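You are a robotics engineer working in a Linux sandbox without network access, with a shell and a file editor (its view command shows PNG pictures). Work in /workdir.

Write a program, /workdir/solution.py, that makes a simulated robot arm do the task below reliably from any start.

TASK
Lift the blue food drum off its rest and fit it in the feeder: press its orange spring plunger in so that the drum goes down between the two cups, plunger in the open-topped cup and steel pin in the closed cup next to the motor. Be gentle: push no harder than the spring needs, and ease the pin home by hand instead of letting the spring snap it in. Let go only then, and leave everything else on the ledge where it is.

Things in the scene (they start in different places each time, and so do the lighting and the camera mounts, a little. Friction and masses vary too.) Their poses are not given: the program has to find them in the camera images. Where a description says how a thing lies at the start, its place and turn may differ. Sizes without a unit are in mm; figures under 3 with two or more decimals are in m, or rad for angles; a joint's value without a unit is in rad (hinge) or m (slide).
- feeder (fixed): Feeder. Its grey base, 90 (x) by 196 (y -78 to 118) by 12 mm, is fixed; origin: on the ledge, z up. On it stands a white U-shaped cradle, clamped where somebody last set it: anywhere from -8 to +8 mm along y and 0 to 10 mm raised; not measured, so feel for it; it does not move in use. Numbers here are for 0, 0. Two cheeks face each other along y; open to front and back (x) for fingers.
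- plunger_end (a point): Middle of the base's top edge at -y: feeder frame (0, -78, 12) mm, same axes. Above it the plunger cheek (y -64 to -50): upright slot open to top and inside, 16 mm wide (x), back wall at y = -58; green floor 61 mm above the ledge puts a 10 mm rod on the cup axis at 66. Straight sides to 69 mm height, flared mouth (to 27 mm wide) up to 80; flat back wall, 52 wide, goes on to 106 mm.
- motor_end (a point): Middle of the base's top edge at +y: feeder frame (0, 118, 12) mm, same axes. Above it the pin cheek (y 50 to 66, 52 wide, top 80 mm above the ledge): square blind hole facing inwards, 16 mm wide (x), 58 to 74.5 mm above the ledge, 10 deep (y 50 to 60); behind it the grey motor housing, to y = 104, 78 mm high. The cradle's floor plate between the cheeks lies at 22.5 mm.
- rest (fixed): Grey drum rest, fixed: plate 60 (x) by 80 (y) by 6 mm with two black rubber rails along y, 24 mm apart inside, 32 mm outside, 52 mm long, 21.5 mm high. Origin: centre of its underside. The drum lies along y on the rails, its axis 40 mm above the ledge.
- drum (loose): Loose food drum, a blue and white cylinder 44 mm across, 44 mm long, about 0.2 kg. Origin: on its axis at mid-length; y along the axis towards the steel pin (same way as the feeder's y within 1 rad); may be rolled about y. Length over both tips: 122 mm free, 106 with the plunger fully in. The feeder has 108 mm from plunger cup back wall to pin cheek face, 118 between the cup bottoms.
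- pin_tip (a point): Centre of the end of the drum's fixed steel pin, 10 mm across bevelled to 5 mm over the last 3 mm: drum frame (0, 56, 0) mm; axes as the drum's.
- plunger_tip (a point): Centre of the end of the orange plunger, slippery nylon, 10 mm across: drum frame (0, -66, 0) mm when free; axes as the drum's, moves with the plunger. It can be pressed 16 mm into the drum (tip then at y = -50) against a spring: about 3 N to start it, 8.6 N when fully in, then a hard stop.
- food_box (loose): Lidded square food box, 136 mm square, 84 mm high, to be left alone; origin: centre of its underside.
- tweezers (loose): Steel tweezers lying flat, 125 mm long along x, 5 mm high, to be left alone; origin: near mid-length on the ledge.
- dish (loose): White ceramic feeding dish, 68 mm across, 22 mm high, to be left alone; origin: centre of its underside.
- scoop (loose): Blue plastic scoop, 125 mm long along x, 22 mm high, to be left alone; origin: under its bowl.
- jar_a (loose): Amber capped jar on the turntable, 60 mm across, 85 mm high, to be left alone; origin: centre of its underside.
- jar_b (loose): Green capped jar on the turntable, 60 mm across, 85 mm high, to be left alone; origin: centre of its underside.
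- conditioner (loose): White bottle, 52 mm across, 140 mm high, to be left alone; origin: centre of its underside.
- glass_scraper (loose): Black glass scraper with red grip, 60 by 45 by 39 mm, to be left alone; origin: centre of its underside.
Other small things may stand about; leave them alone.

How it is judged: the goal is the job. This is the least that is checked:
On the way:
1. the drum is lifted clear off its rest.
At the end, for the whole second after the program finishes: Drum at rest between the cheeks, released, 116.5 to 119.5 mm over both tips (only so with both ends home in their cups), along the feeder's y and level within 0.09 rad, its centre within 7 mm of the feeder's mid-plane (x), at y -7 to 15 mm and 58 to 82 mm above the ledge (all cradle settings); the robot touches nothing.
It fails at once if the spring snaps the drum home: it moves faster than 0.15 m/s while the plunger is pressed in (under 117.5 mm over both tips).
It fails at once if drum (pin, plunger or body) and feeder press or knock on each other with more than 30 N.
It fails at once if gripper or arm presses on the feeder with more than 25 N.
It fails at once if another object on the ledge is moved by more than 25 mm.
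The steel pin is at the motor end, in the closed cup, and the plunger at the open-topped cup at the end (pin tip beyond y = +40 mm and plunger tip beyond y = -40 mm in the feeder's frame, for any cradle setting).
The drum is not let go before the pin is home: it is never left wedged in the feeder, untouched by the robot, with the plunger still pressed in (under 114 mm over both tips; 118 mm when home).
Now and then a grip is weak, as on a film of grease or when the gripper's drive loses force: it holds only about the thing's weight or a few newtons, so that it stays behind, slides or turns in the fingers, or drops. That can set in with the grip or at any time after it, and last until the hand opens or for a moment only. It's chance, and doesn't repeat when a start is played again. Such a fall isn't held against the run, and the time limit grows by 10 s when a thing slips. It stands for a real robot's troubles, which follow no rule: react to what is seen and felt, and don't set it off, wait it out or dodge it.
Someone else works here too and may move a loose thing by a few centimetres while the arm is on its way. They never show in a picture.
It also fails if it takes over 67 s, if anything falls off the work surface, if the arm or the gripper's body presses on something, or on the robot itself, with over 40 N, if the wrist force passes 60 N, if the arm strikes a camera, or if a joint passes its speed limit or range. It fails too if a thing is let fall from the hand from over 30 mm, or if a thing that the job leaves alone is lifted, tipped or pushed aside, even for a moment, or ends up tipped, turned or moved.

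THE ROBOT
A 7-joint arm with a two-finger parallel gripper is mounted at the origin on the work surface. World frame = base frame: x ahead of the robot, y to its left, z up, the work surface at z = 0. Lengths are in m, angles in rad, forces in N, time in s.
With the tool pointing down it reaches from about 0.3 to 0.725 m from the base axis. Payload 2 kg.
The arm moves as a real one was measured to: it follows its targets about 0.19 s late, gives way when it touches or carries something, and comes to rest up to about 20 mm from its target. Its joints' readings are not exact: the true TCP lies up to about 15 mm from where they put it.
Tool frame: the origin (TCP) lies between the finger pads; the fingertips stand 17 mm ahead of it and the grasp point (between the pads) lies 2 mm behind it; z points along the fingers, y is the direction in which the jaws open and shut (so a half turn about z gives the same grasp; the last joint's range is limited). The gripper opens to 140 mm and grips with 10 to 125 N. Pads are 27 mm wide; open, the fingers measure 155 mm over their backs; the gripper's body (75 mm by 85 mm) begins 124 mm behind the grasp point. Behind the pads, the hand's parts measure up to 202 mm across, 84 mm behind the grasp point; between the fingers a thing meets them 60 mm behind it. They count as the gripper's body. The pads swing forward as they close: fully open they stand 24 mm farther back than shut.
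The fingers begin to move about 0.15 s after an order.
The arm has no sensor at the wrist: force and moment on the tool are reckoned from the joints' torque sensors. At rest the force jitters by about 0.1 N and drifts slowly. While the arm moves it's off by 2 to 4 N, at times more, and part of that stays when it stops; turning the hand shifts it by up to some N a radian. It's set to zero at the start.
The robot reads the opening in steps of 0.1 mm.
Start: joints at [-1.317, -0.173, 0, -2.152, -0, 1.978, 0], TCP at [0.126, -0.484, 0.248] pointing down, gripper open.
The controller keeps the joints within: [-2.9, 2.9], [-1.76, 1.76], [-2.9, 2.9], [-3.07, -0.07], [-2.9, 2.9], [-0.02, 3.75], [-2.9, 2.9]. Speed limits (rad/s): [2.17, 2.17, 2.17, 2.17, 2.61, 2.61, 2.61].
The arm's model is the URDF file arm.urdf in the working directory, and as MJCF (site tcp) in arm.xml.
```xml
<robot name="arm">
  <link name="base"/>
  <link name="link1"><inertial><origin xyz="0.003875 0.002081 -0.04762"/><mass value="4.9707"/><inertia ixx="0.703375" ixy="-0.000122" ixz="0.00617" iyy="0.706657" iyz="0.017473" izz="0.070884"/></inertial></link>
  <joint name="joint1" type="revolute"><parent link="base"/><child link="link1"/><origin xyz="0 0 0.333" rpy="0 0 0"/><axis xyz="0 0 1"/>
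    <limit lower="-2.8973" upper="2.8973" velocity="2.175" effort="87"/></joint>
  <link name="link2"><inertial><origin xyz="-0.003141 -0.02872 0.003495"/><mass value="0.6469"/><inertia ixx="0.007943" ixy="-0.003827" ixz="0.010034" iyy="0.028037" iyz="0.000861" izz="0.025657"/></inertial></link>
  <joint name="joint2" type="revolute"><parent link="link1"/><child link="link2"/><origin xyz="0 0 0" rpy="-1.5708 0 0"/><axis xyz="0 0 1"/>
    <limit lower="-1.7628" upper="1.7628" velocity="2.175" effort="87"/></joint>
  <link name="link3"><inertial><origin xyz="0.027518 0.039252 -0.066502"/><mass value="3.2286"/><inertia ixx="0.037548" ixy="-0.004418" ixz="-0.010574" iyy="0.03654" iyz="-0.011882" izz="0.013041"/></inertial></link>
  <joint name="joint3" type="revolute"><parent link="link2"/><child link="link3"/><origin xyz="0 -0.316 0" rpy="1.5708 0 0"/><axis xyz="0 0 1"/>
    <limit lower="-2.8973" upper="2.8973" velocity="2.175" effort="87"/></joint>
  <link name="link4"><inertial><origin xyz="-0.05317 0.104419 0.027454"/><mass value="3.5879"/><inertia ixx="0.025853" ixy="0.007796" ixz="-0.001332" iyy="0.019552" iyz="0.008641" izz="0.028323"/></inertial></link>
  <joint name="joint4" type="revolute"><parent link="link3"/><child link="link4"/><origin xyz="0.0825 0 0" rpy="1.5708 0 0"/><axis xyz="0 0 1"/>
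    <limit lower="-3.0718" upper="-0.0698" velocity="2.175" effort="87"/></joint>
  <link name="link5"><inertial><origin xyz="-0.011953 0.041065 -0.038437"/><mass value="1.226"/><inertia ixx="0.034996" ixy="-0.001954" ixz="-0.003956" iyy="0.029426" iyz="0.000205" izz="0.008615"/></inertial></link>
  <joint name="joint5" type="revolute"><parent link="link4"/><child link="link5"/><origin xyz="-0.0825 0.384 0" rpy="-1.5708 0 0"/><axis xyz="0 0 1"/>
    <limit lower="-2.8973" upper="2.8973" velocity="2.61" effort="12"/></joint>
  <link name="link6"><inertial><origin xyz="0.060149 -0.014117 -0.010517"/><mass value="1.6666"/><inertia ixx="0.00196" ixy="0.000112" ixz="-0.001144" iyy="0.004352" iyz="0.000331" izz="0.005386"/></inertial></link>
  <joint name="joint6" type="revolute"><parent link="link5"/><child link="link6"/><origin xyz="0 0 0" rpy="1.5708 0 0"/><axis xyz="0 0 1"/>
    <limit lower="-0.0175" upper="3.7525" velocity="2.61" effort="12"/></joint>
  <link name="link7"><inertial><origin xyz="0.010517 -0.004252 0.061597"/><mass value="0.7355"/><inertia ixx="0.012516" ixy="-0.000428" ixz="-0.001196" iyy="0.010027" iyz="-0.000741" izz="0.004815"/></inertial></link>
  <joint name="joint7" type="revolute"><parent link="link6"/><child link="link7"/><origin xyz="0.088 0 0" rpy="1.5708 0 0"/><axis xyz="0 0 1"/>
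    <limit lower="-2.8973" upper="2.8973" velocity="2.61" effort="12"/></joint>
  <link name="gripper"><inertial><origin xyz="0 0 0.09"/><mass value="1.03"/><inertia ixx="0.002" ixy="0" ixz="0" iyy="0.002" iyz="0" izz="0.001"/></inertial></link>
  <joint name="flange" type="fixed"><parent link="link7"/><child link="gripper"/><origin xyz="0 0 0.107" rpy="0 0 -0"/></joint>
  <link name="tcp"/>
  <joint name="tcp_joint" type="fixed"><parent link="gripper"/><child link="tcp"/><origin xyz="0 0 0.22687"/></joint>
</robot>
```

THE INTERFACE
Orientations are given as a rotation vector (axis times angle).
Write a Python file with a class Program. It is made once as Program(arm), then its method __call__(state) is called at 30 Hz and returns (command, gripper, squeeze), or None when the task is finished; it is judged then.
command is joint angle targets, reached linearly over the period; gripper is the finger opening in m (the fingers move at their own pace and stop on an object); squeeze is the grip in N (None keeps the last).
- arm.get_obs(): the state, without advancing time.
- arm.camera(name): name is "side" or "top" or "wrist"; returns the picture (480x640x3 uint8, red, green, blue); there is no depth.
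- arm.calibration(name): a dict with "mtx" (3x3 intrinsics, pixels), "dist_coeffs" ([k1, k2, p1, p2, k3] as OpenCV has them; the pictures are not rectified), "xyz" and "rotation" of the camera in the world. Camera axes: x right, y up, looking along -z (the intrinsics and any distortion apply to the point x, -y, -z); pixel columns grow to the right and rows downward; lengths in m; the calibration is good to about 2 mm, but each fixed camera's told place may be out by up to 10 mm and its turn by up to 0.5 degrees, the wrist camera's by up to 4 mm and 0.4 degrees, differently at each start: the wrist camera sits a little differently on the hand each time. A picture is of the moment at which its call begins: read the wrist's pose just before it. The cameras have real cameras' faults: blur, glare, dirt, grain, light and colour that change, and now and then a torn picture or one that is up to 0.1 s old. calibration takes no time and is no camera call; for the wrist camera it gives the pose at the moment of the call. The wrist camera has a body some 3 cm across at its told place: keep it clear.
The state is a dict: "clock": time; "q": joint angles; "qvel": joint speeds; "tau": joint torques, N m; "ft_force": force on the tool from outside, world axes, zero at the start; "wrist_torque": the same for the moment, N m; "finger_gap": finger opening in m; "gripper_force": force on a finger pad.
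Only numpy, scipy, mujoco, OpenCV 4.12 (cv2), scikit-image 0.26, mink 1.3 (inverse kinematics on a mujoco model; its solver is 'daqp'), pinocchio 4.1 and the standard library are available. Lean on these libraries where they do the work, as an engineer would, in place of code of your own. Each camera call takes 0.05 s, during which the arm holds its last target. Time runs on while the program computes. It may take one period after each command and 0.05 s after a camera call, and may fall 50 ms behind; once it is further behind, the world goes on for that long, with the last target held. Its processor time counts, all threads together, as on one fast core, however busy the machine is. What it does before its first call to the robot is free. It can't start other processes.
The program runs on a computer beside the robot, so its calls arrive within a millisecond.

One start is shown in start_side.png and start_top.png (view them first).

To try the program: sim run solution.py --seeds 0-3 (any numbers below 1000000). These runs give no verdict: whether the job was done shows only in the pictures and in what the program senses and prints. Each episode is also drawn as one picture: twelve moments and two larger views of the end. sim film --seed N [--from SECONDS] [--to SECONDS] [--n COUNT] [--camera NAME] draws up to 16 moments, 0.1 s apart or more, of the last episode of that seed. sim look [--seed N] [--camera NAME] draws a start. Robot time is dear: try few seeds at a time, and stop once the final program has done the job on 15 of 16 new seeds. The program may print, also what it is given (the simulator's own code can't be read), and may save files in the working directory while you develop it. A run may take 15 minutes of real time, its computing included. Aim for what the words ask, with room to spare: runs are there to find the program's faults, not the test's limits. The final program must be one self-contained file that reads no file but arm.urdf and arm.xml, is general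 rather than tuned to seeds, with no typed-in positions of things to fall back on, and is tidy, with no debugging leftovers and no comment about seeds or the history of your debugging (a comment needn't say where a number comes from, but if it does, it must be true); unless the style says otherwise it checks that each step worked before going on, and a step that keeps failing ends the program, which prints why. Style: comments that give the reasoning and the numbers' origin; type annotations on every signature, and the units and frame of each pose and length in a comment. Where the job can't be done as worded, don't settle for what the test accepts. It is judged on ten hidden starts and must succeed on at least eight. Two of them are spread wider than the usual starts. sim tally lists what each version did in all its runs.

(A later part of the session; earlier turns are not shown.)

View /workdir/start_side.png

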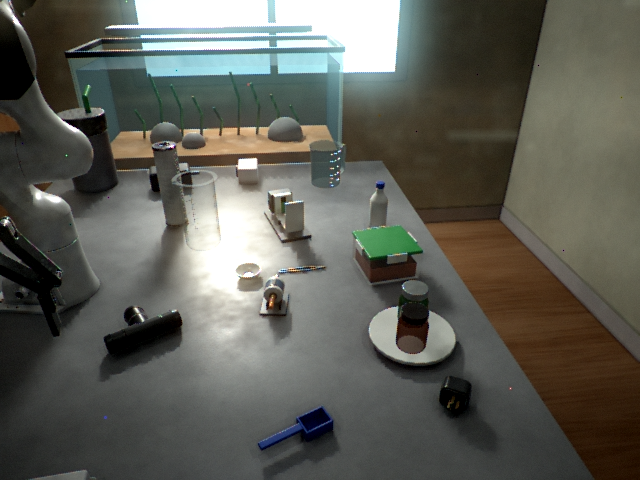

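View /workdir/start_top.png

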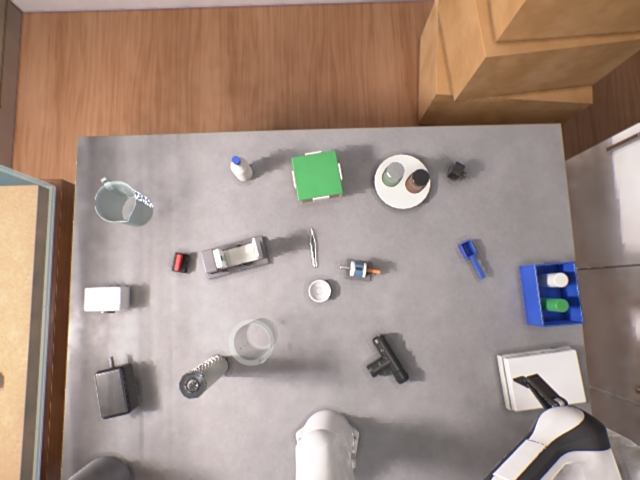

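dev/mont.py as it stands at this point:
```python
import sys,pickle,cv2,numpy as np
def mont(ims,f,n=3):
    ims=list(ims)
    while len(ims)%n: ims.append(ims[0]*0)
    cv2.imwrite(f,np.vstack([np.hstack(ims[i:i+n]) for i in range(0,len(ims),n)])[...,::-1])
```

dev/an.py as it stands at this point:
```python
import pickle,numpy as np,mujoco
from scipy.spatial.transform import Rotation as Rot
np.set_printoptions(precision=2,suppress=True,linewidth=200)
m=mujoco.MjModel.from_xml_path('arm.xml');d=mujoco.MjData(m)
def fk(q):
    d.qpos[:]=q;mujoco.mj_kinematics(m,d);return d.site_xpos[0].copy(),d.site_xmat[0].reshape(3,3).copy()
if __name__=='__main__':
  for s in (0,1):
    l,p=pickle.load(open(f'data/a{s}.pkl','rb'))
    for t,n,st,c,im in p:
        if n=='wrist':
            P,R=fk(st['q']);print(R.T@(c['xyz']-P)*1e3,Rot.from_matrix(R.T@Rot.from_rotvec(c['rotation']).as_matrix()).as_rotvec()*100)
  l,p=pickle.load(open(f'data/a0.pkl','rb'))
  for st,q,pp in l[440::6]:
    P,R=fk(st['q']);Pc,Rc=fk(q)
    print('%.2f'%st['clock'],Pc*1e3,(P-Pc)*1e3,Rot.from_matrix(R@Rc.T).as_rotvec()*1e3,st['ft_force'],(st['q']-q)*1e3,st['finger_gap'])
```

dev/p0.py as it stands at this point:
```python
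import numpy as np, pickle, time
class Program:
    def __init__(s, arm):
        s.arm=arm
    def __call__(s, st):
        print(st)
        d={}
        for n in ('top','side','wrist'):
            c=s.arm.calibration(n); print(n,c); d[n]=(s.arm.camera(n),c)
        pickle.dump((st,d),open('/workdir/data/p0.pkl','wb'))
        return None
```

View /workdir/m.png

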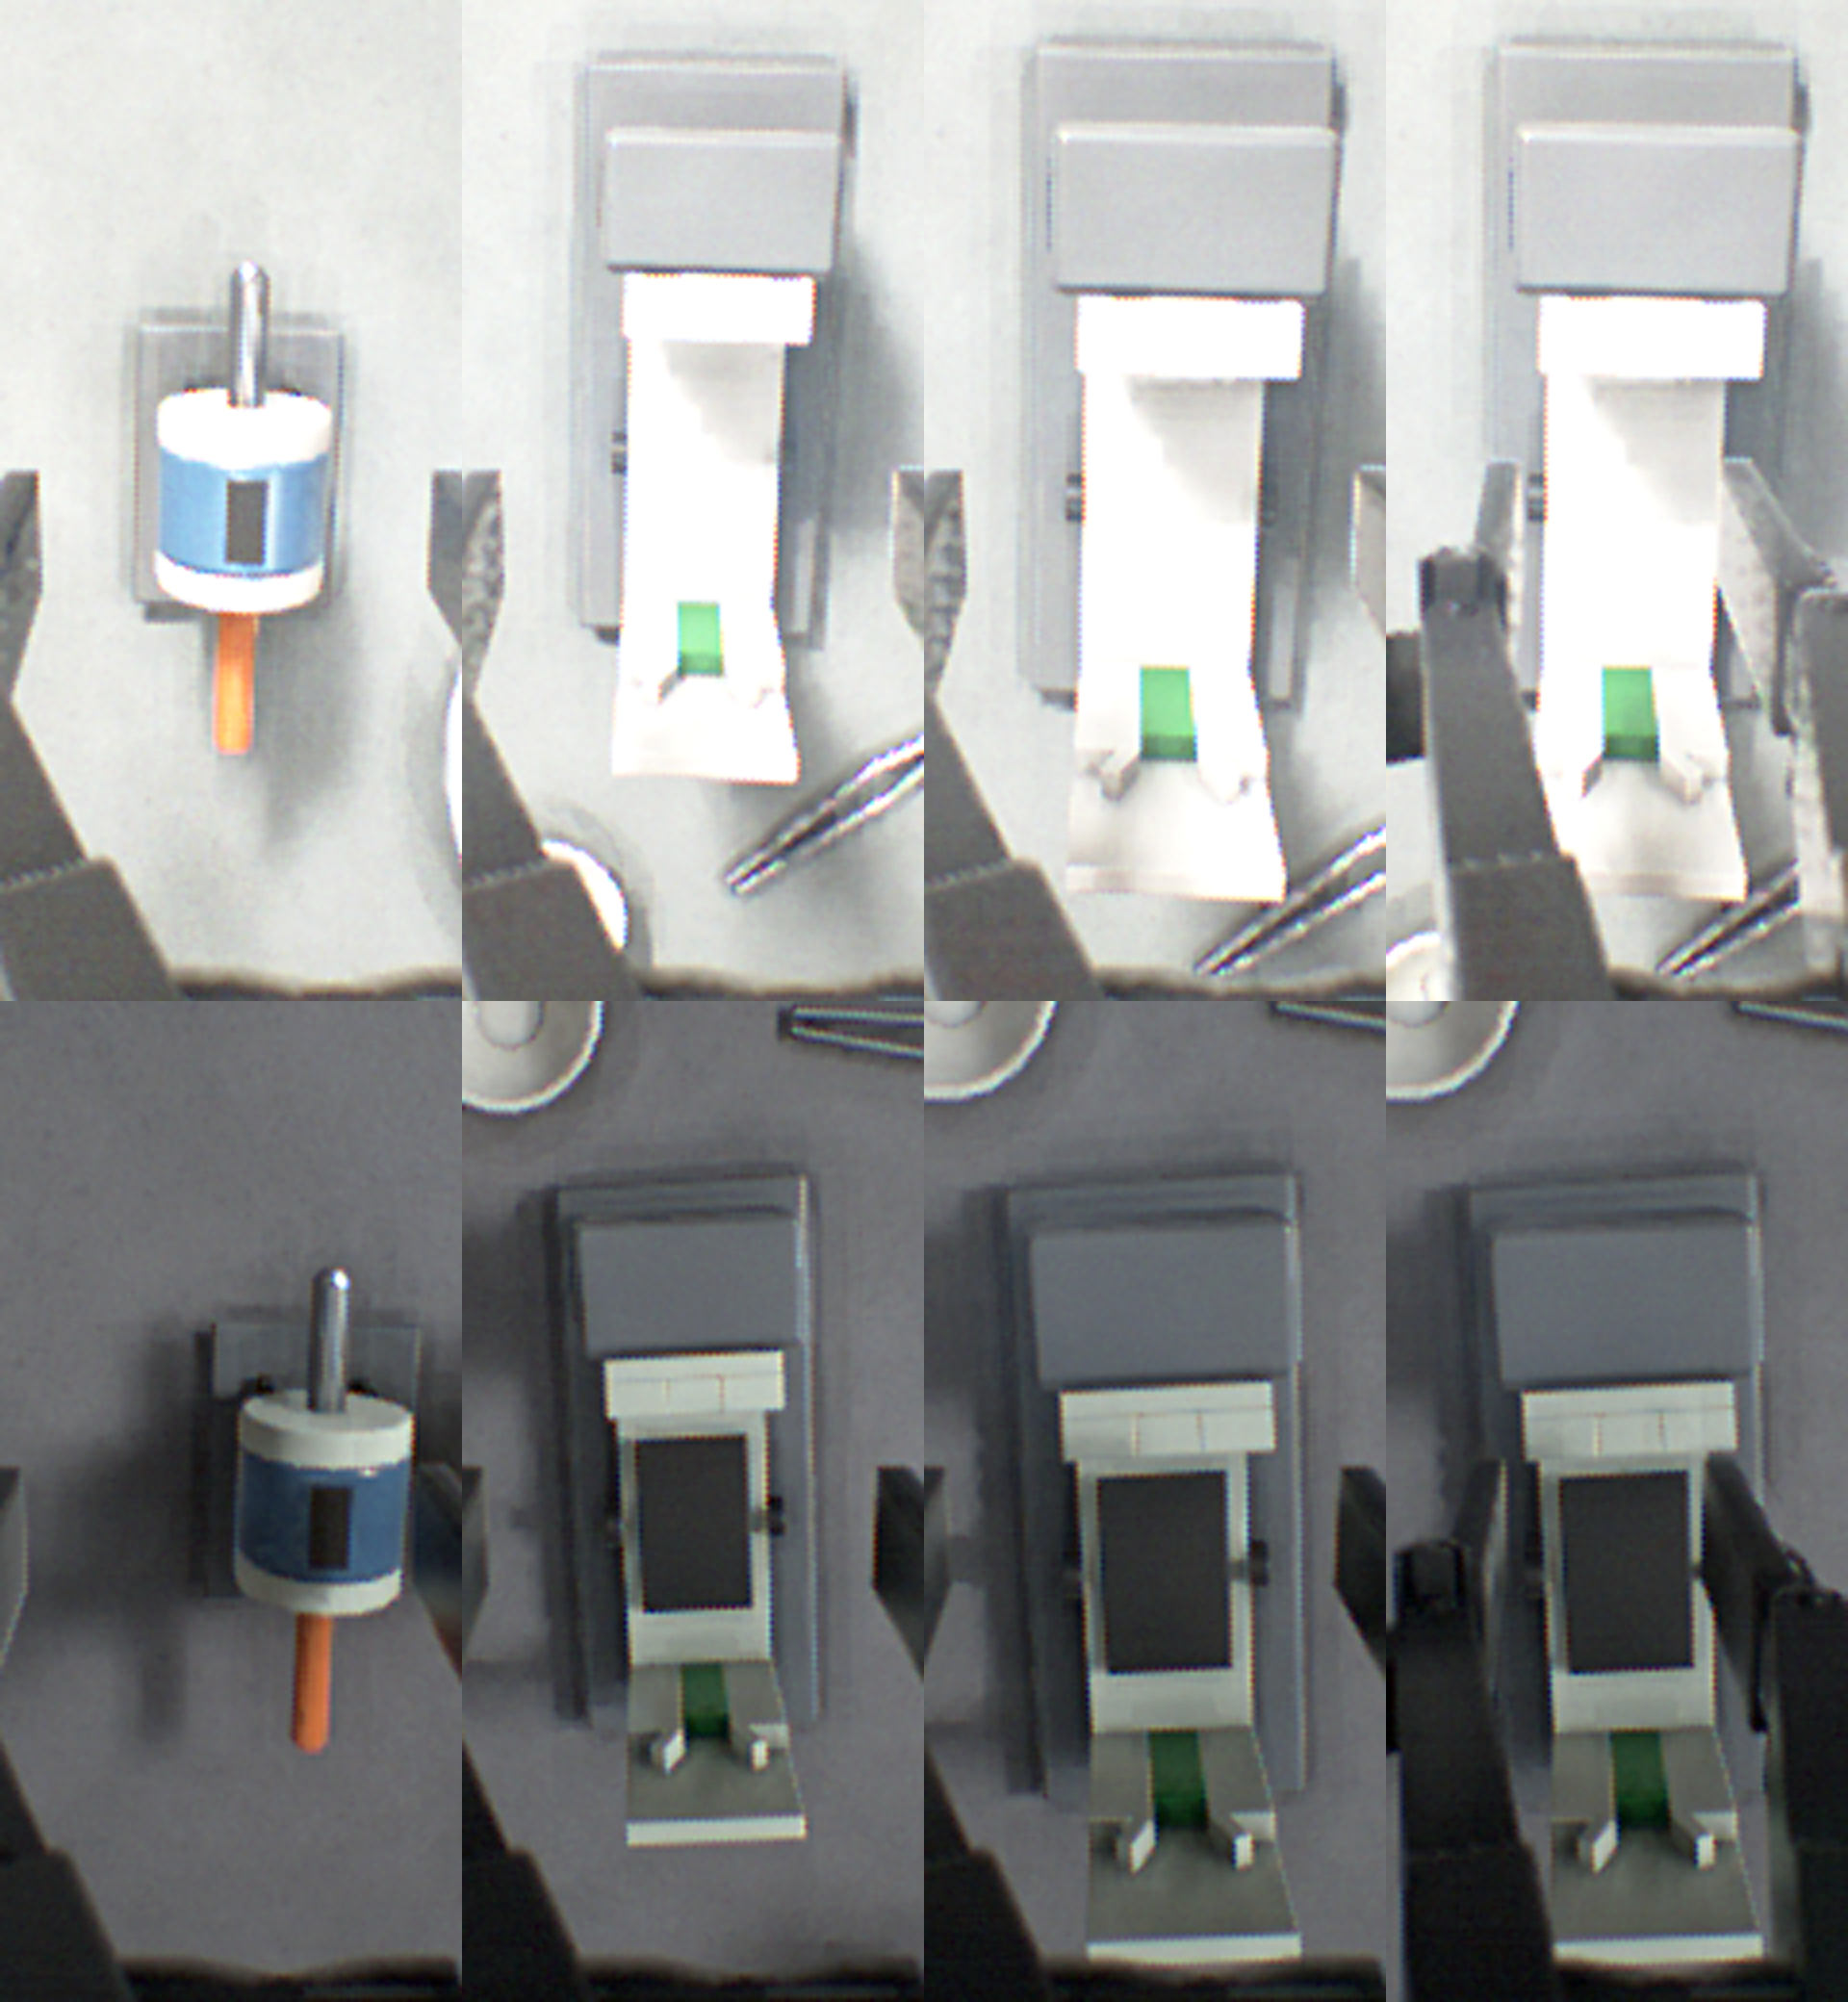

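```bash
cd /workdir; cat > dev/idf.py <<'E'
import sys;sys.path.append('dev')
from an import *
from scipy.optimize import least_squares
D=[]
for s in (0,1):
    l,p=pickle.load(open(f'data/a{s}.pkl','rb'))
    t=np.array([x[0]['clock'] for x in l]);q=np.array([x[0]['q'] for x in l]);v=np.array([x[0]['qvel'] for x in l]);c=np.array([x[1] for x in l])
    v=np.gradient(q,t,axis=0)
    a=np.gradient(v,t,axis=0);J=[];Ma=[]
    for i in range(len(t)):
        d.qpos[:]=q[i];d.qvel[:]=0;mujoco.mj_forward(m,d);jp=np.zeros((3,7));jr=np.zeros((3,7));mujoco.mj_jacBody(m,d,jp,jr,m.body('gripper').id);J.append(np.vstack([jp,jr]))
        r=np.zeros(7);mujoco.mj_mulM(m,d,r,a[i]);Ma.append(r)
    D.append((t,q,v,c,np.array(J),np.array(Ma)))
def res(x,s=None):
    Kq,Dq,F,G=x[:7],x[7:14],x[14:21],x[21:28];kx,kr,dx,dr,dl=x[28:33];out=[]
    for t,q,v,c,J,Ma in (D if s is None else D[s:s+1]):
        cc=np.array([np.interp(t-dl,t+1/30,c[:,j]) for j in range(7)]).T;e=cc-q
        tau=Kq*e-Dq*v+np.einsum('nij,ni->nj',J,np.einsum('nij,nj->ni',J,e)*np.repeat([kx,kr],3)-np.einsum('nij,nj->ni',J,v)*np.repeat([dx,dr],3))
        r=tau-Ma-F*np.sign(v)-G
        out.append(r[np.abs(v)>.01])
    return np.concatenate(out)
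x0=np.r_[40,30,50,25,35,25,10,4,6,5,5,3,2,1,[.5]*7,[0]*7,750,15,37,2,.03]
for w in (100,.3):
  for s in (0,1):
    sc=np.r_[x0[:14]/w,[10]*14,x0[28:32]/w,1]
    r=least_squares(lambda x:np.r_[res(x,s)/.3,(x-x0)/sc],x0,loss='soft_l1',x_scale=np.abs(x0)+.1);x=r.x
    print(w,s,np.std(res(x,s)),np.median(abs(res(x,s))));print(x[:28].reshape(4,7),x[28:],x[-1])
E
python dev/idf.py; for s in $(seq 6 29); do sim look --seed $s --camera top >/dev/null; done; ls pics
```

```text
100 0 0.13839241233306385 0.0554042867901926
[[39.49 29.53 49.98 24.88 35.   24.86  9.97]
 [ 4.18  6.39  5.    5.01  3.    2.01  1.  ]
 [ 0.89  1.16  0.44  0.78  0.5   0.79  0.34]
 [ 0.21 -1.84 -0.25  1.32 -0.    0.32 -0.02]] [429.24  15.    38.78   2.     0.07] 0.07370701450429479
100 1 0.24820558509141094 0.11579384359998121
[[39.54 29.16 49.95 22.87 35.   24.46  8.53]
 [ 5.61  6.83  5.    5.05  3.    2.01  1.01]
 [ 0.97  1.    0.06  0.75  0.5   0.87  0.5 ]
 [ 0.39 -1.54 -0.44  1.07  0.    0.23 -0.  ]] [352.07  14.93  37.32   2.     0.05] 0.04985600326833
0.3 0 0.09500420656934823 0.042036583443463726
[[54.46 30.05 47.02 21.73 35.   16.21  6.14]
 [ 8.03  7.18  0.35  5.03  3.    1.74  0.96]
 [ 0.86  1.01  0.62  0.67  0.5   0.5   0.23]
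 [ 0.26 -1.52 -0.06  1.05 -0.    0.27 -0.03]] [337.6   12.81  34.47   1.53   0.05] 0.05065677722446053
0.3 1 0.1790722792485657 0.07220522563178755
[[58.53 28.22 40.09 13.64 35.   17.47  3.71]
 [ 9.32  6.66  5.25  3.54  3.    2.14  0.77]
 [ 1.04  0.88 -0.05  0.61  0.5   0.48  0.19]
 [ 0.56 -1.18 -0.32  0.79 -0.    0.16 -0.06]] [280.45   5.5   34.69   0.1    0.03] 0.029702438965856892
film_2_0.png
film_3_1.png
look_1.png
look_10.png
look_11.png
look_12.png
look_13.png
look_14.png
look_15.png
look_16.png
look_17.png
look_18.png
look_19.png
look_2.png
look_20.png
look_21.png
look_22.png
look_23.png
look_24.png
look_25.png
look_26.png
look_27.png
look_28.png
look_29.png
look_3.png
look_30.png
look_31.png
look_32.png
look_4.png
look_5.png
look_6.png
look_7.png
look_8.png
look_9.png
```

```bash
cd /workdir; python -c "
import sys;sys.path.append('dev')
from mont import *
mont([cv2.imread(f'pics/look_{i}.png')[130:400,130:530,::-1] for i in range(9,33)],'m.png',4)"
```

View /workdir/m.png

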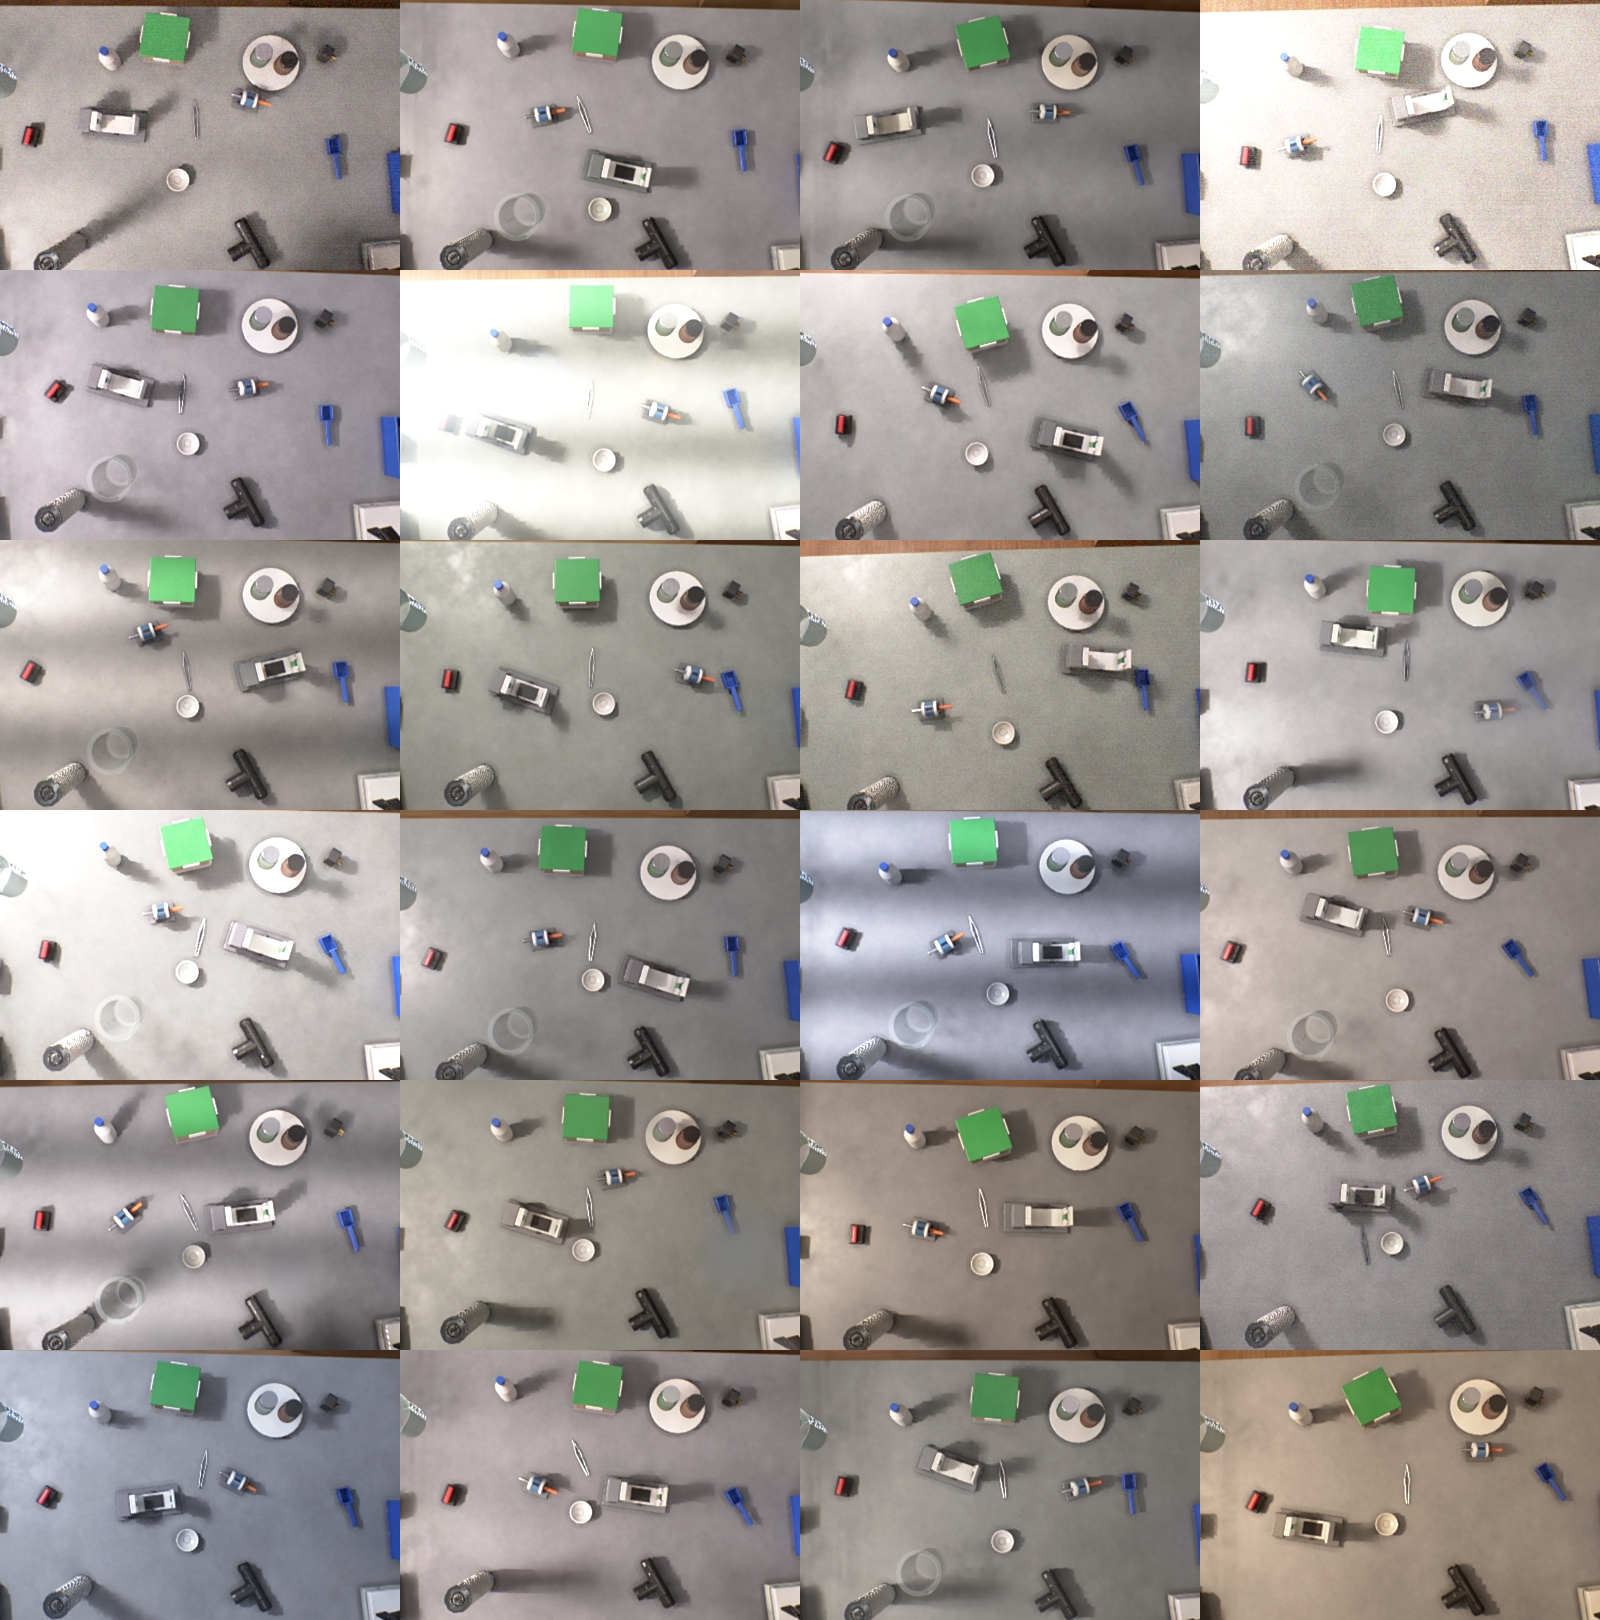

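```bash
cd /workdir; cat > dev/part1.py <<'E'
"""Lift the food drum off its rest and fit it between the feeder's two cups.

The top camera finds drum and cradle roughly. The wrist camera then fits an edge model to
each. As it sees both the held drum and the cradle, the errors of its mount and of the joint
readings drop out of the one's place against the other. The plunger is pressed in against the
back wall, the drum is lowered until the plunger is felt on the slot's floor, and the pin is
eased into its cup until it is felt to bottom.

Units are m, rad, N and s. A pose is a 4x4 matrix. "World" is the base frame as the joint
readings have it. The cradle frame is the feeder frame moved by the cradle's unknown setting,
so the task's numbers for setting 0, 0 hold in it.
"""
from __future__ import annotations

from collections import deque
from typing import Any, Callable, Generator, NamedTuple, Sequence

import cv2
import mink
import mujoco
import numpy as np
from numpy.lib.stride_tricks import sliding_window_view
from scipy.optimize import least_squares
from scipy.spatial.transform import Rotation

Array = np.ndarray
Steps = Generator[Array, None, Any]  # yields one set of joint targets (rad) per period

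MM = 1e-3
DT = 1 / 30  # s, control period

# Drum, m, drum frame; from the task's description.
DRUM_RADIUS = 22 * MM
DRUM_END = 22 * MM  # the end faces are at y = +-this
ROD_RADIUS = 5 * MM  # pin and plunger
PIN_TIP = 56 * MM
PLUNGER_TIP = -66 * MM  # when free
BAND_END = 14 * MM  # the blue band spans y = +-this; measured in wrist pictures
REST_AXIS = 40 * MM  # world z of the axis on the rest

# Cradle, m, cradle frame; from the task's description.
BACK_WALL = -58 * MM  # y
PIN_FACE = 50 * MM  # y
PIN_BOTTOM = 60 * MM  # y
CUP_AXIS = 66 * MM  # z
CHEEK_TOP = 80 * MM  # z


# ---------------------------------------------------------------------------- geometry

def pose(xyz: Sequence[float] = (0, 0, 0), rotvec: Sequence[float] = (0, 0, 0)) -> Array:
    """Pose from a translation (m) and a rotation vector (rad), both in the parent frame."""
    out = np.eye(4)
    out[:3, :3] = cv2.Rodrigues(np.array(rotvec, float))[0]
    out[:3, 3] = xyz
    return out


def inv(frame: Array) -> Array:
    return np.linalg.inv(frame)


def carry(frame: Array, points: Array) -> Array:
    """Points (m) given in `frame`, in that frame's parent."""
    return points @ frame[:3, :3].T + frame[:3, 3]


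def turn_of(frame: Array) -> Array:
    """Rotation vector (rad) of a pose."""
    return Rotation.from_matrix(frame[:3, :3]).as_rotvec()


def heading(frame: Array) -> float:
    """Turn (rad) about world z of a thing whose y axis is about level."""
    return float(np.arctan2(-frame[0, 1], frame[1, 1]))


def levelled(frame: Array) -> Array:
    """The world pose with the same origin and heading, and z straight up."""
    return pose(frame[:3, 3], (0, 0, heading(frame)))


def wrap(angle: float) -> float:
    return (angle + np.pi) % (2 * np.pi) - np.pi


# ------------------------------------------------------------------------------ vision

LIGHT, ORANGE, GREEN = range(3)  # picture channels; blue is negative ORANGE


class Edges(NamedTuple):
    """Sample points on a thing's edges, in its own frame."""
    point: Array  # m
    along: Array  # the edge's direction
    rising: Array  # a direction towards the side on which the channel is higher
    channel: Array


Model = Callable[[Array], Edges]  # the edges seen from an eye point (m, the thing's frame)


def segment(start: Sequence[float], end: Sequence[float], rising: Sequence[float],
            channel: int, count: int) -> Edges:
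    """A straight edge (m), sampled short of its corners, which the blur rounds."""
    start, span = np.array(start), np.subtract(end, start)
    share = np.linspace(0, 1, count + 2)[1:-1, None]
    return Edges(start + share * span, np.tile(span / np.linalg.norm(span), (count, 1)),
                 np.tile(np.array(rising, float), (count, 1)), np.full(count, channel))


def joined(parts: Sequence[Edges]) -> Edges:
    return Edges(*(np.concatenate(field) for field in zip(*parts)))


def cradle_edges(pin_end_only: bool = False) -> Edges:
    """The white cradle's outline and its green block, seen from above the pin end.

    Only edges that keep their sense in any light are used: white against grey, and green
    against white. Corners are typed in mm, cradle frame.
    """
    rows = [((-26, 66, 80), (26, 66, 80), (0, -1, 0), LIGHT, 14)]  # pin cheek against motor
    for s in (-1, 1):
        rows += [((26 * s, 50, 80), (26 * s, 66, 80), (-s, 0, 0), LIGHT, 5)]  # pin cheek's side
    if not pin_end_only:
        rows += [((-26, -64, 106), (26, -64, 106), (0, 1, 0), LIGHT, 10),  # back wall's top
                 ((-8, -50, 22.5), (8, -50, 22.5), (0, 0, 1), GREEN, 4),  # green block's foot
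                 ((-8, -58, 61), (8, -58, 61), (0, 1, 0), GREEN, 4)]  # back of slot floor
        for s in (-1, 1):
            rows += [((26 * s, -50, 22.5), (26 * s, 45, 22.5), (-s, 0, 0), LIGHT, 14),  # plate
                     ((26 * s, -50, 22.5), (26 * s, -50, 69), (-s, 0, 0), LIGHT, 4),  # cheek
                     ((26 * s, -58, 80), (26 * s, -58, 106), (-s, 0, 0), LIGHT, 4),  # wall
                     ((8 * s, -50, 22.5), (8 * s, -50, 61), (-s, 0, 0), GREEN, 5)]  # block
    return joined([segment(np.multiply(a, MM), np.multiply(b, MM), *rest)
                   for a, b, *rest in rows])


CRADLE_EDGES = cradle_edges()


def cradle_model(eye: Array) -> Edges:
    return CRADLE_EDGES


def drum_model(eye: Array, plunger_tip: float | None = PLUNGER_TIP) -> Edges:
    """The drum's outline, blue band and plunger, as seen from `eye` (m, drum frame).

    `plunger_tip` is the tip's y (m, drum frame), or None if the plunger is pressed in by an
    unknown amount. The steel pin is left out: it mirrors its surroundings.
    """
    axis = np.array([0., 1., 0.])
    facing, distance = np.arctan2(eye[0], eye[2]), np.hypot(eye[0], eye[2])

    def radial(angle: Array) -> Array:
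        return np.stack([np.sin(facing + angle), 0 * angle, np.cos(facing + angle)], -1)

    def arc(y: float, radius: float, sense: float, channel: int, count: int,
            far_side: bool = False) -> Edges:
        angle = np.linspace(-0.9, 0.9, count) + np.pi * far_side
        return Edges(radius * radial(angle) + y * axis, radial(angle + np.pi / 2),
                     np.tile(sense * axis, (count, 1)), np.full(count, channel))

    def flank(side: int, y0: float, y1: float, radius: float, sense: float, channel: int,
              count: int) -> Edges:
        out = radial(np.array(side * np.arccos(radius / distance)))
        return segment(radius * out + y0 * axis, radius * out + y1 * axis, sense * out,
                       channel, count)

    parts = []
    for s in (-1, 1):
        # An end face that the eye can see is bounded by the far half of its rim.
        parts += [arc(s * DRUM_END, DRUM_RADIUS, -s, LIGHT, 8, s * eye[1] > DRUM_END),
                  arc(s * BAND_END, DRUM_RADIUS, s, LIGHT, 10),
                  arc(s * BAND_END, DRUM_RADIUS, s, ORANGE, 4),
                  flank(s, -BAND_END, BAND_END, DRUM_RADIUS, 1, ORANGE, 6),
                  flank(s, BAND_END, DRUM_END, DRUM_RADIUS, -1, LIGHT, 3),
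                  flank(s, -DRUM_END, -BAND_END, DRUM_RADIUS, -1, LIGHT, 3),
                  # The drum's own rim hides the plunger's root.
                  flank(s, plunger_tip or -50 * MM, -32 * MM, ROD_RADIUS, -1, ORANGE, 10)]
    if plunger_tip is not None:
        parts.append(arc(plunger_tip, ROD_RADIUS, 1, ORANGE, 6, eye[1] < plunger_tip))
    return joined(parts)


class Fit(NamedTuple):
    pose: Array  # world
    support: float  # share of the model's edge points found within a pixel or so


class View:
    """One undistorted picture and the camera that took it."""

    def __init__(self, picture: Array, calibration: dict[str, Array]) -> None:
        self.matrix = np.array(calibration["mtx"], float)
        # World pose of the camera, turned to OpenCV's axes (y down, looking along z).
        self.camera = (pose(calibration["xyz"], calibration["rotation"])
                       @ np.diag([1., -1., -1., 1.]))
        if np.any(calibration["dist_coeffs"]):
            picture = cv2.undistort(picture, self.matrix, np.array(calibration["dist_coeffs"]))
        red, green, blue = cv2.split(picture.astype(np.float32))
        # Scaled by the picture's median, so that one contrast limit serves all exposures.
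        level = float(np.median(green[::8, ::8])) + 20
        self.channels = [(red + green + blue) / (3 * level), (red - blue) / level,
                         (green - (red + blue) / 2) / level * 2]

    def project(self, frame: Array, points: Array) -> Array:
        """Pixels of points (m) given in a frame whose world pose is `frame`."""
        seen = carry(inv(self.camera) @ frame, points) @ self.matrix.T
        return seen[:, :2] / seen[:, 2:]

    def on_plane(self, pixel: Array, height: float) -> Array:
        """The world point (m) at z = `height` that is seen at `pixel`."""
        ray = self.camera[:3, :3] @ np.linalg.solve(self.matrix, np.append(pixel, 1))
        return self.camera[:3, 3] + ray * (height - self.camera[2, 3]) / ray[2]

    def outline(self, model: Model, frame: Array) -> tuple[Edges, Array, Array]:
        """The model's edges at world pose `frame`, their pixels and their rising normals."""
        edges = model(carry(inv(frame), self.camera[:3, 3]))
        pixel, ahead, above = np.split(self.project(frame, np.concatenate(
            [edges.point, edges.point + MM * edges.along, edges.point + MM * edges.rising])), 3)
        normal = (ahead - pixel)[:, ::-1] * (1, -1)
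        normal /= np.linalg.norm(normal, axis=1, keepdims=True) + 1e-9
        return edges, pixel, normal * np.sign(np.sum(normal * (above - pixel), 1))[:, None]

    def search(self, model: Model, guesses: Sequence[Array], reach: int, blur: float,
               pivot_height: float = 0.) -> list[Fit]:
        """Slide each guessed world pose up to `reach` pixels about; best matches first.

        The score is how well the picture's gradients point along the model's normals.
        `pivot_height` (m, the thing's frame) is the mean height of the model's edges.
        """
        fields = []
        for channel in self.channels:
            smooth = cv2.GaussianBlur(channel, (0, 0), blur)
            slope = [cv2.Sobel(smooth, cv2.CV_32F, *order, scale=1 / 8)
                     for order in ((1, 0), (0, 1))]
            # Strong edges count alike; those near the grain's level count little.
            size = np.sqrt(slope[0] ** 2 + slope[1] ** 2) + 0.04 / blur
            fields += [np.pad(part / size, 2 * reach) for part in slope]
        windows = sliding_window_view(np.array(fields), (2 * reach + 1,) * 2, axis=(1, 2))
        pivot = np.array([[0, 0, pivot_height]])
        found = []
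        for guess in guesses:
            edges, pixel, normal = self.outline(model, guess)
            col, row = (np.rint(pixel).astype(int) + reach).T
            ok = (col >= 0) & (row >= 0) & (row < windows.shape[1]) & (col < windows.shape[2])
            score = sum(np.tensordot(normal[ok, k].astype(np.float32),
                                     windows[2 * edges.channel[ok] + k, row[ok], col[ok]], 1)
                        for k in (0, 1)) / len(pixel)
            _, best, _, at = cv2.minMaxLoc(score)
            was = carry(guess, pivot)[0]
            now = self.on_plane(self.project(guess, pivot)[0] + np.subtract(at, reach), was[2])
            found.append(Fit(pose(now - was) @ guess, best))
        return sorted(found, key=lambda fit: -fit.support)

    def nearest_edges(self, edges: Edges, pixel: Array, normal: Array,
                      reach: float) -> tuple[Array, Array]:
        """Each point's distance (pixels, along its normal) to its edge, and a weight 0 to 1."""
        step = 0.25  # pixels
        offset = np.arange(-reach - 1, reach + 1 + step / 2, step)
        spots = (pixel[:, None] + offset[:, None] * normal[:, None]).astype(np.float32)
        profile = np.choose(edges.channel[:, None],
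                            [cv2.remap(channel, spots, None, cv2.INTER_CUBIC,
                                       borderMode=cv2.BORDER_REPLICATE)
                             for channel in self.channels])
        rise, offset = profile[:, 8:] - profile[:, :-8], offset[4:-4]  # over 2 pixels
        best = np.argmax(rise * np.exp(-0.5 * (offset / reach) ** 2), 1)
        # The centroid of the peak is steadier than its top.
        top = rise[np.arange(len(best)), best]
        peak = np.maximum(rise - 0.6 * top[:, None], 0) * (abs(offset - offset[best, None]) < 2)
        shift = peak @ offset / (peak.sum(1) + 1e-9)
        return shift, np.clip((top - 0.03) / 0.1, 0, 1)

    def fit(self, model: Model, guess: Array, spread: Sequence[float],
            reaches: Sequence[float] = (6, 4, 3, 2.5)) -> Fit:
        """Refine a world pose to a fraction of a pixel.

        `spread` says how far it may be from `guess` along (m) and about (rad) its own axes.
        A seventh unknown takes up the bloom that makes white things look larger.
        """
        scale = np.append(spread, 0.5)
        x = np.zeros(7)  # in units of `scale`

        def placed(x: Array) -> Array:
            return guess @ pose(x[:3] * scale[:3], x[3:6] * scale[3:6])

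        for reach in reaches:
            edges, pixel, normal = self.outline(model, placed(x))
            shift, weight = self.nearest_edges(edges, pixel, normal, reach)

            def miss(x: Array) -> Array:
                moved = np.sum((self.project(placed(x), edges.point) - pixel) * normal, 1)
                return moved - shift - x[6] * scale[6] * (edges.channel == LIGHT)

            # Neighbouring points err alike, so each counts for less than its own noise says.
            x = least_squares(lambda x: np.append(weight * miss(x), 0.7 * x), x, loss="soft_l1",
                              f_scale=reach / 5, max_nfev=6, diff_step=1e-4).x
        return Fit(placed(x), float(np.mean((weight > 0.3) & (abs(miss(x)) < 1.2))))


def tiles(height: float, headings: Array) -> list[Array]:
    """World poses at z = `height` (m) on a 0.2 m grid over the arm's reach."""
    return [pose((x, y, height), (0, 0, turn)) for x in (0.42, 0.62)
            for y in np.arange(-0.4, 0.41, 0.2) for turn in headings]


def turned(frame: Array, turns: Array) -> list[Array]:
    return [frame @ pose(rotvec=(0, 0, turn)) for turn in turns]
E
cat > dev/t1.py <<'E'
import sys,time;sys.path.append('dev')
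from part1 import *
from mont import *
np.set_printoptions(precision=3,suppress=True,linewidth=200)
cv2.setNumThreads(1)
def draw(im,v,model,T,z=1,col=(255,0,0),o=(0,0)):
    e,p,n=v.outline(model,T)
    for a in p: cv2.circle(im,tuple(int(x) for x in np.rint((a-o+.5)*z-.5)),1 if z>2 else 0,col,-1)
if __name__=='__main__':
  c=pickle.load(open('data/p0.pkl','rb'))[1]['top'][1]; ims=[]
  for i in list(range(1,7))+list(range(9,33)):
    im=cv2.imread(f'pics/look_{i}.png')[...,::-1].copy(); t=time.time(); v=View(im,c)
    D=v.search(drum_model,tiles(.04,np.arange(0,6.28,.2)),38,1.)
    h=heading(D[0].pose)
    F=v.search(cradle_model,tiles(.005,h+np.arange(-1.1,1.11,.1)),38,1.,.06)
    sec=lambda L:next(f.support for f in L if np.linalg.norm(f.pose[:3,3]-L[0].pose[:3,3])>.03)
    print(i,'%.2f | %.2f %.2f | %.2f %.2f'%(time.time()-t,D[0].support,sec(D),F[0].support,sec(F)),D[0].pose[:2,3],'%.2f %.2f'%(h,heading(F[0].pose)))
    im=cv2.undistort(im,c['mtx'],c['dist_coeffs']);draw(im,v,drum_model,D[0].pose,col=(255,255,0));draw(im,v,cradle_model,F[0].pose);ims.append(im[170:350,150:500])
  mont(ims,'m.png',5)
E
OMP_NUM_THREADS=1 python dev/t1.py
```

View /workdir/m.png

```text
1 1.48 | 0.74 0.26 | 0.64 0.36 [ 0.626 -0.164] -0.08 -0.38
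2 0.96 | 0.60 0.33 | 0.67 0.36 [0.62  0.221] -0.28 0.32
3 1.00 | 0.75 0.30 | 0.64 0.44 [ 0.478 -0.149] -0.68 -0.28
4 0.95 | 0.64 0.27 | 0.79 0.36 [0.555 0.252] -0.08 0.02
5 0.96 | 0.73 0.27 | 0.68 0.39 [ 0.504 -0.221] -0.08 -0.38
6 0.97 | 0.66 0.26 | 0.73 0.37 [0.57  0.249] -0.00 -0.10
9 0.99 | 0.76 0.30 | 0.61 0.42 [ 0.638 -0.186] -0.28 -0.08
10 0.99 | 0.72 0.28 | 0.78 0.38 [0.598 0.131] 0.20 -0.20
11 1.02 | 0.73 0.31 | 0.56 0.39 [ 0.599 -0.181] -0.00 0.10
12 1.04 | 0.56 0.22 | 0.64 0.35 [0.508 0.275] 0.20 0.20
13 1.06 | 0.72 0.27 | 0.65 0.38 [ 0.581 -0.178] 0.20 -0.30
14 0.93 | 0.58 0.23 | 0.33 0.32 [ 0.513 -0.211] -0.28 -0.28
15 0.94 | 0.66 0.30 | 0.76 0.38 [0.568 0.14 ] -0.48 -0.28
16 0.96 | 0.66 0.26 | 0.74 0.37 [0.599 0.223] -0.88 -0.18
17 1.04 | 0.68 0.32 | 0.68 0.40 [0.665 0.12 ] 0.40 0.20
18 1.02 | 0.73 0.28 | 0.62 0.40 [ 0.531 -0.312] -0.28 -0.28
19 0.95 | 0.60 0.26 | 0.77 0.39 [0.434 0.168] 0.20 -0.10
20 1.01 | 0.59 0.26 | 0.69 0.37 [ 0.428 -0.308] -0.00 -0.10
21 0.99 | 0.61 0.22 | 0.67 0.30 [0.633 0.077] 0.20 -0.30
22 1.07 | 0.74 0.29 | 0.81 0.41 [0.554 0.137] 0.20 -0.30
23 1.01 | 0.73 0.34 | 0.73 0.36 [0.536 0.125] 0.60 0.00
24 0.97 | 0.74 0.25 | 0.65 0.37 [ 0.616 -0.104] -0.28 -0.28
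25 0.98 | 0.70 0.28 | 0.73 0.39 [0.524 0.187] 0.80 0.10
26 0.95 | 0.74 0.31 | 0.69 0.40 [ 0.646 -0.081] 0.20 -0.30
27 1.04 | 0.73 0.28 | 0.76 0.41 [0.495 0.195] -0.28 0.02
28 0.97 | 0.73 0.25 | 0.54 0.37 [ 0.622 -0.104] 0.40 0.00
29 1.02 | 0.73 0.28 | 0.74 0.41 [ 0.546 -0.144] -0.48 0.12
30 1.04 | 0.67 0.28 | 0.73 0.40 [0.53  0.152] -0.28 -0.18
31 1.03 | 0.74 0.28 | 0.65 0.39 [ 0.524 -0.274] 0.20 -0.40
32 1.60 | 0.74 0.29 | 0.64 0.40 [ 0.634 -0.278] -0.00 -0.10
```

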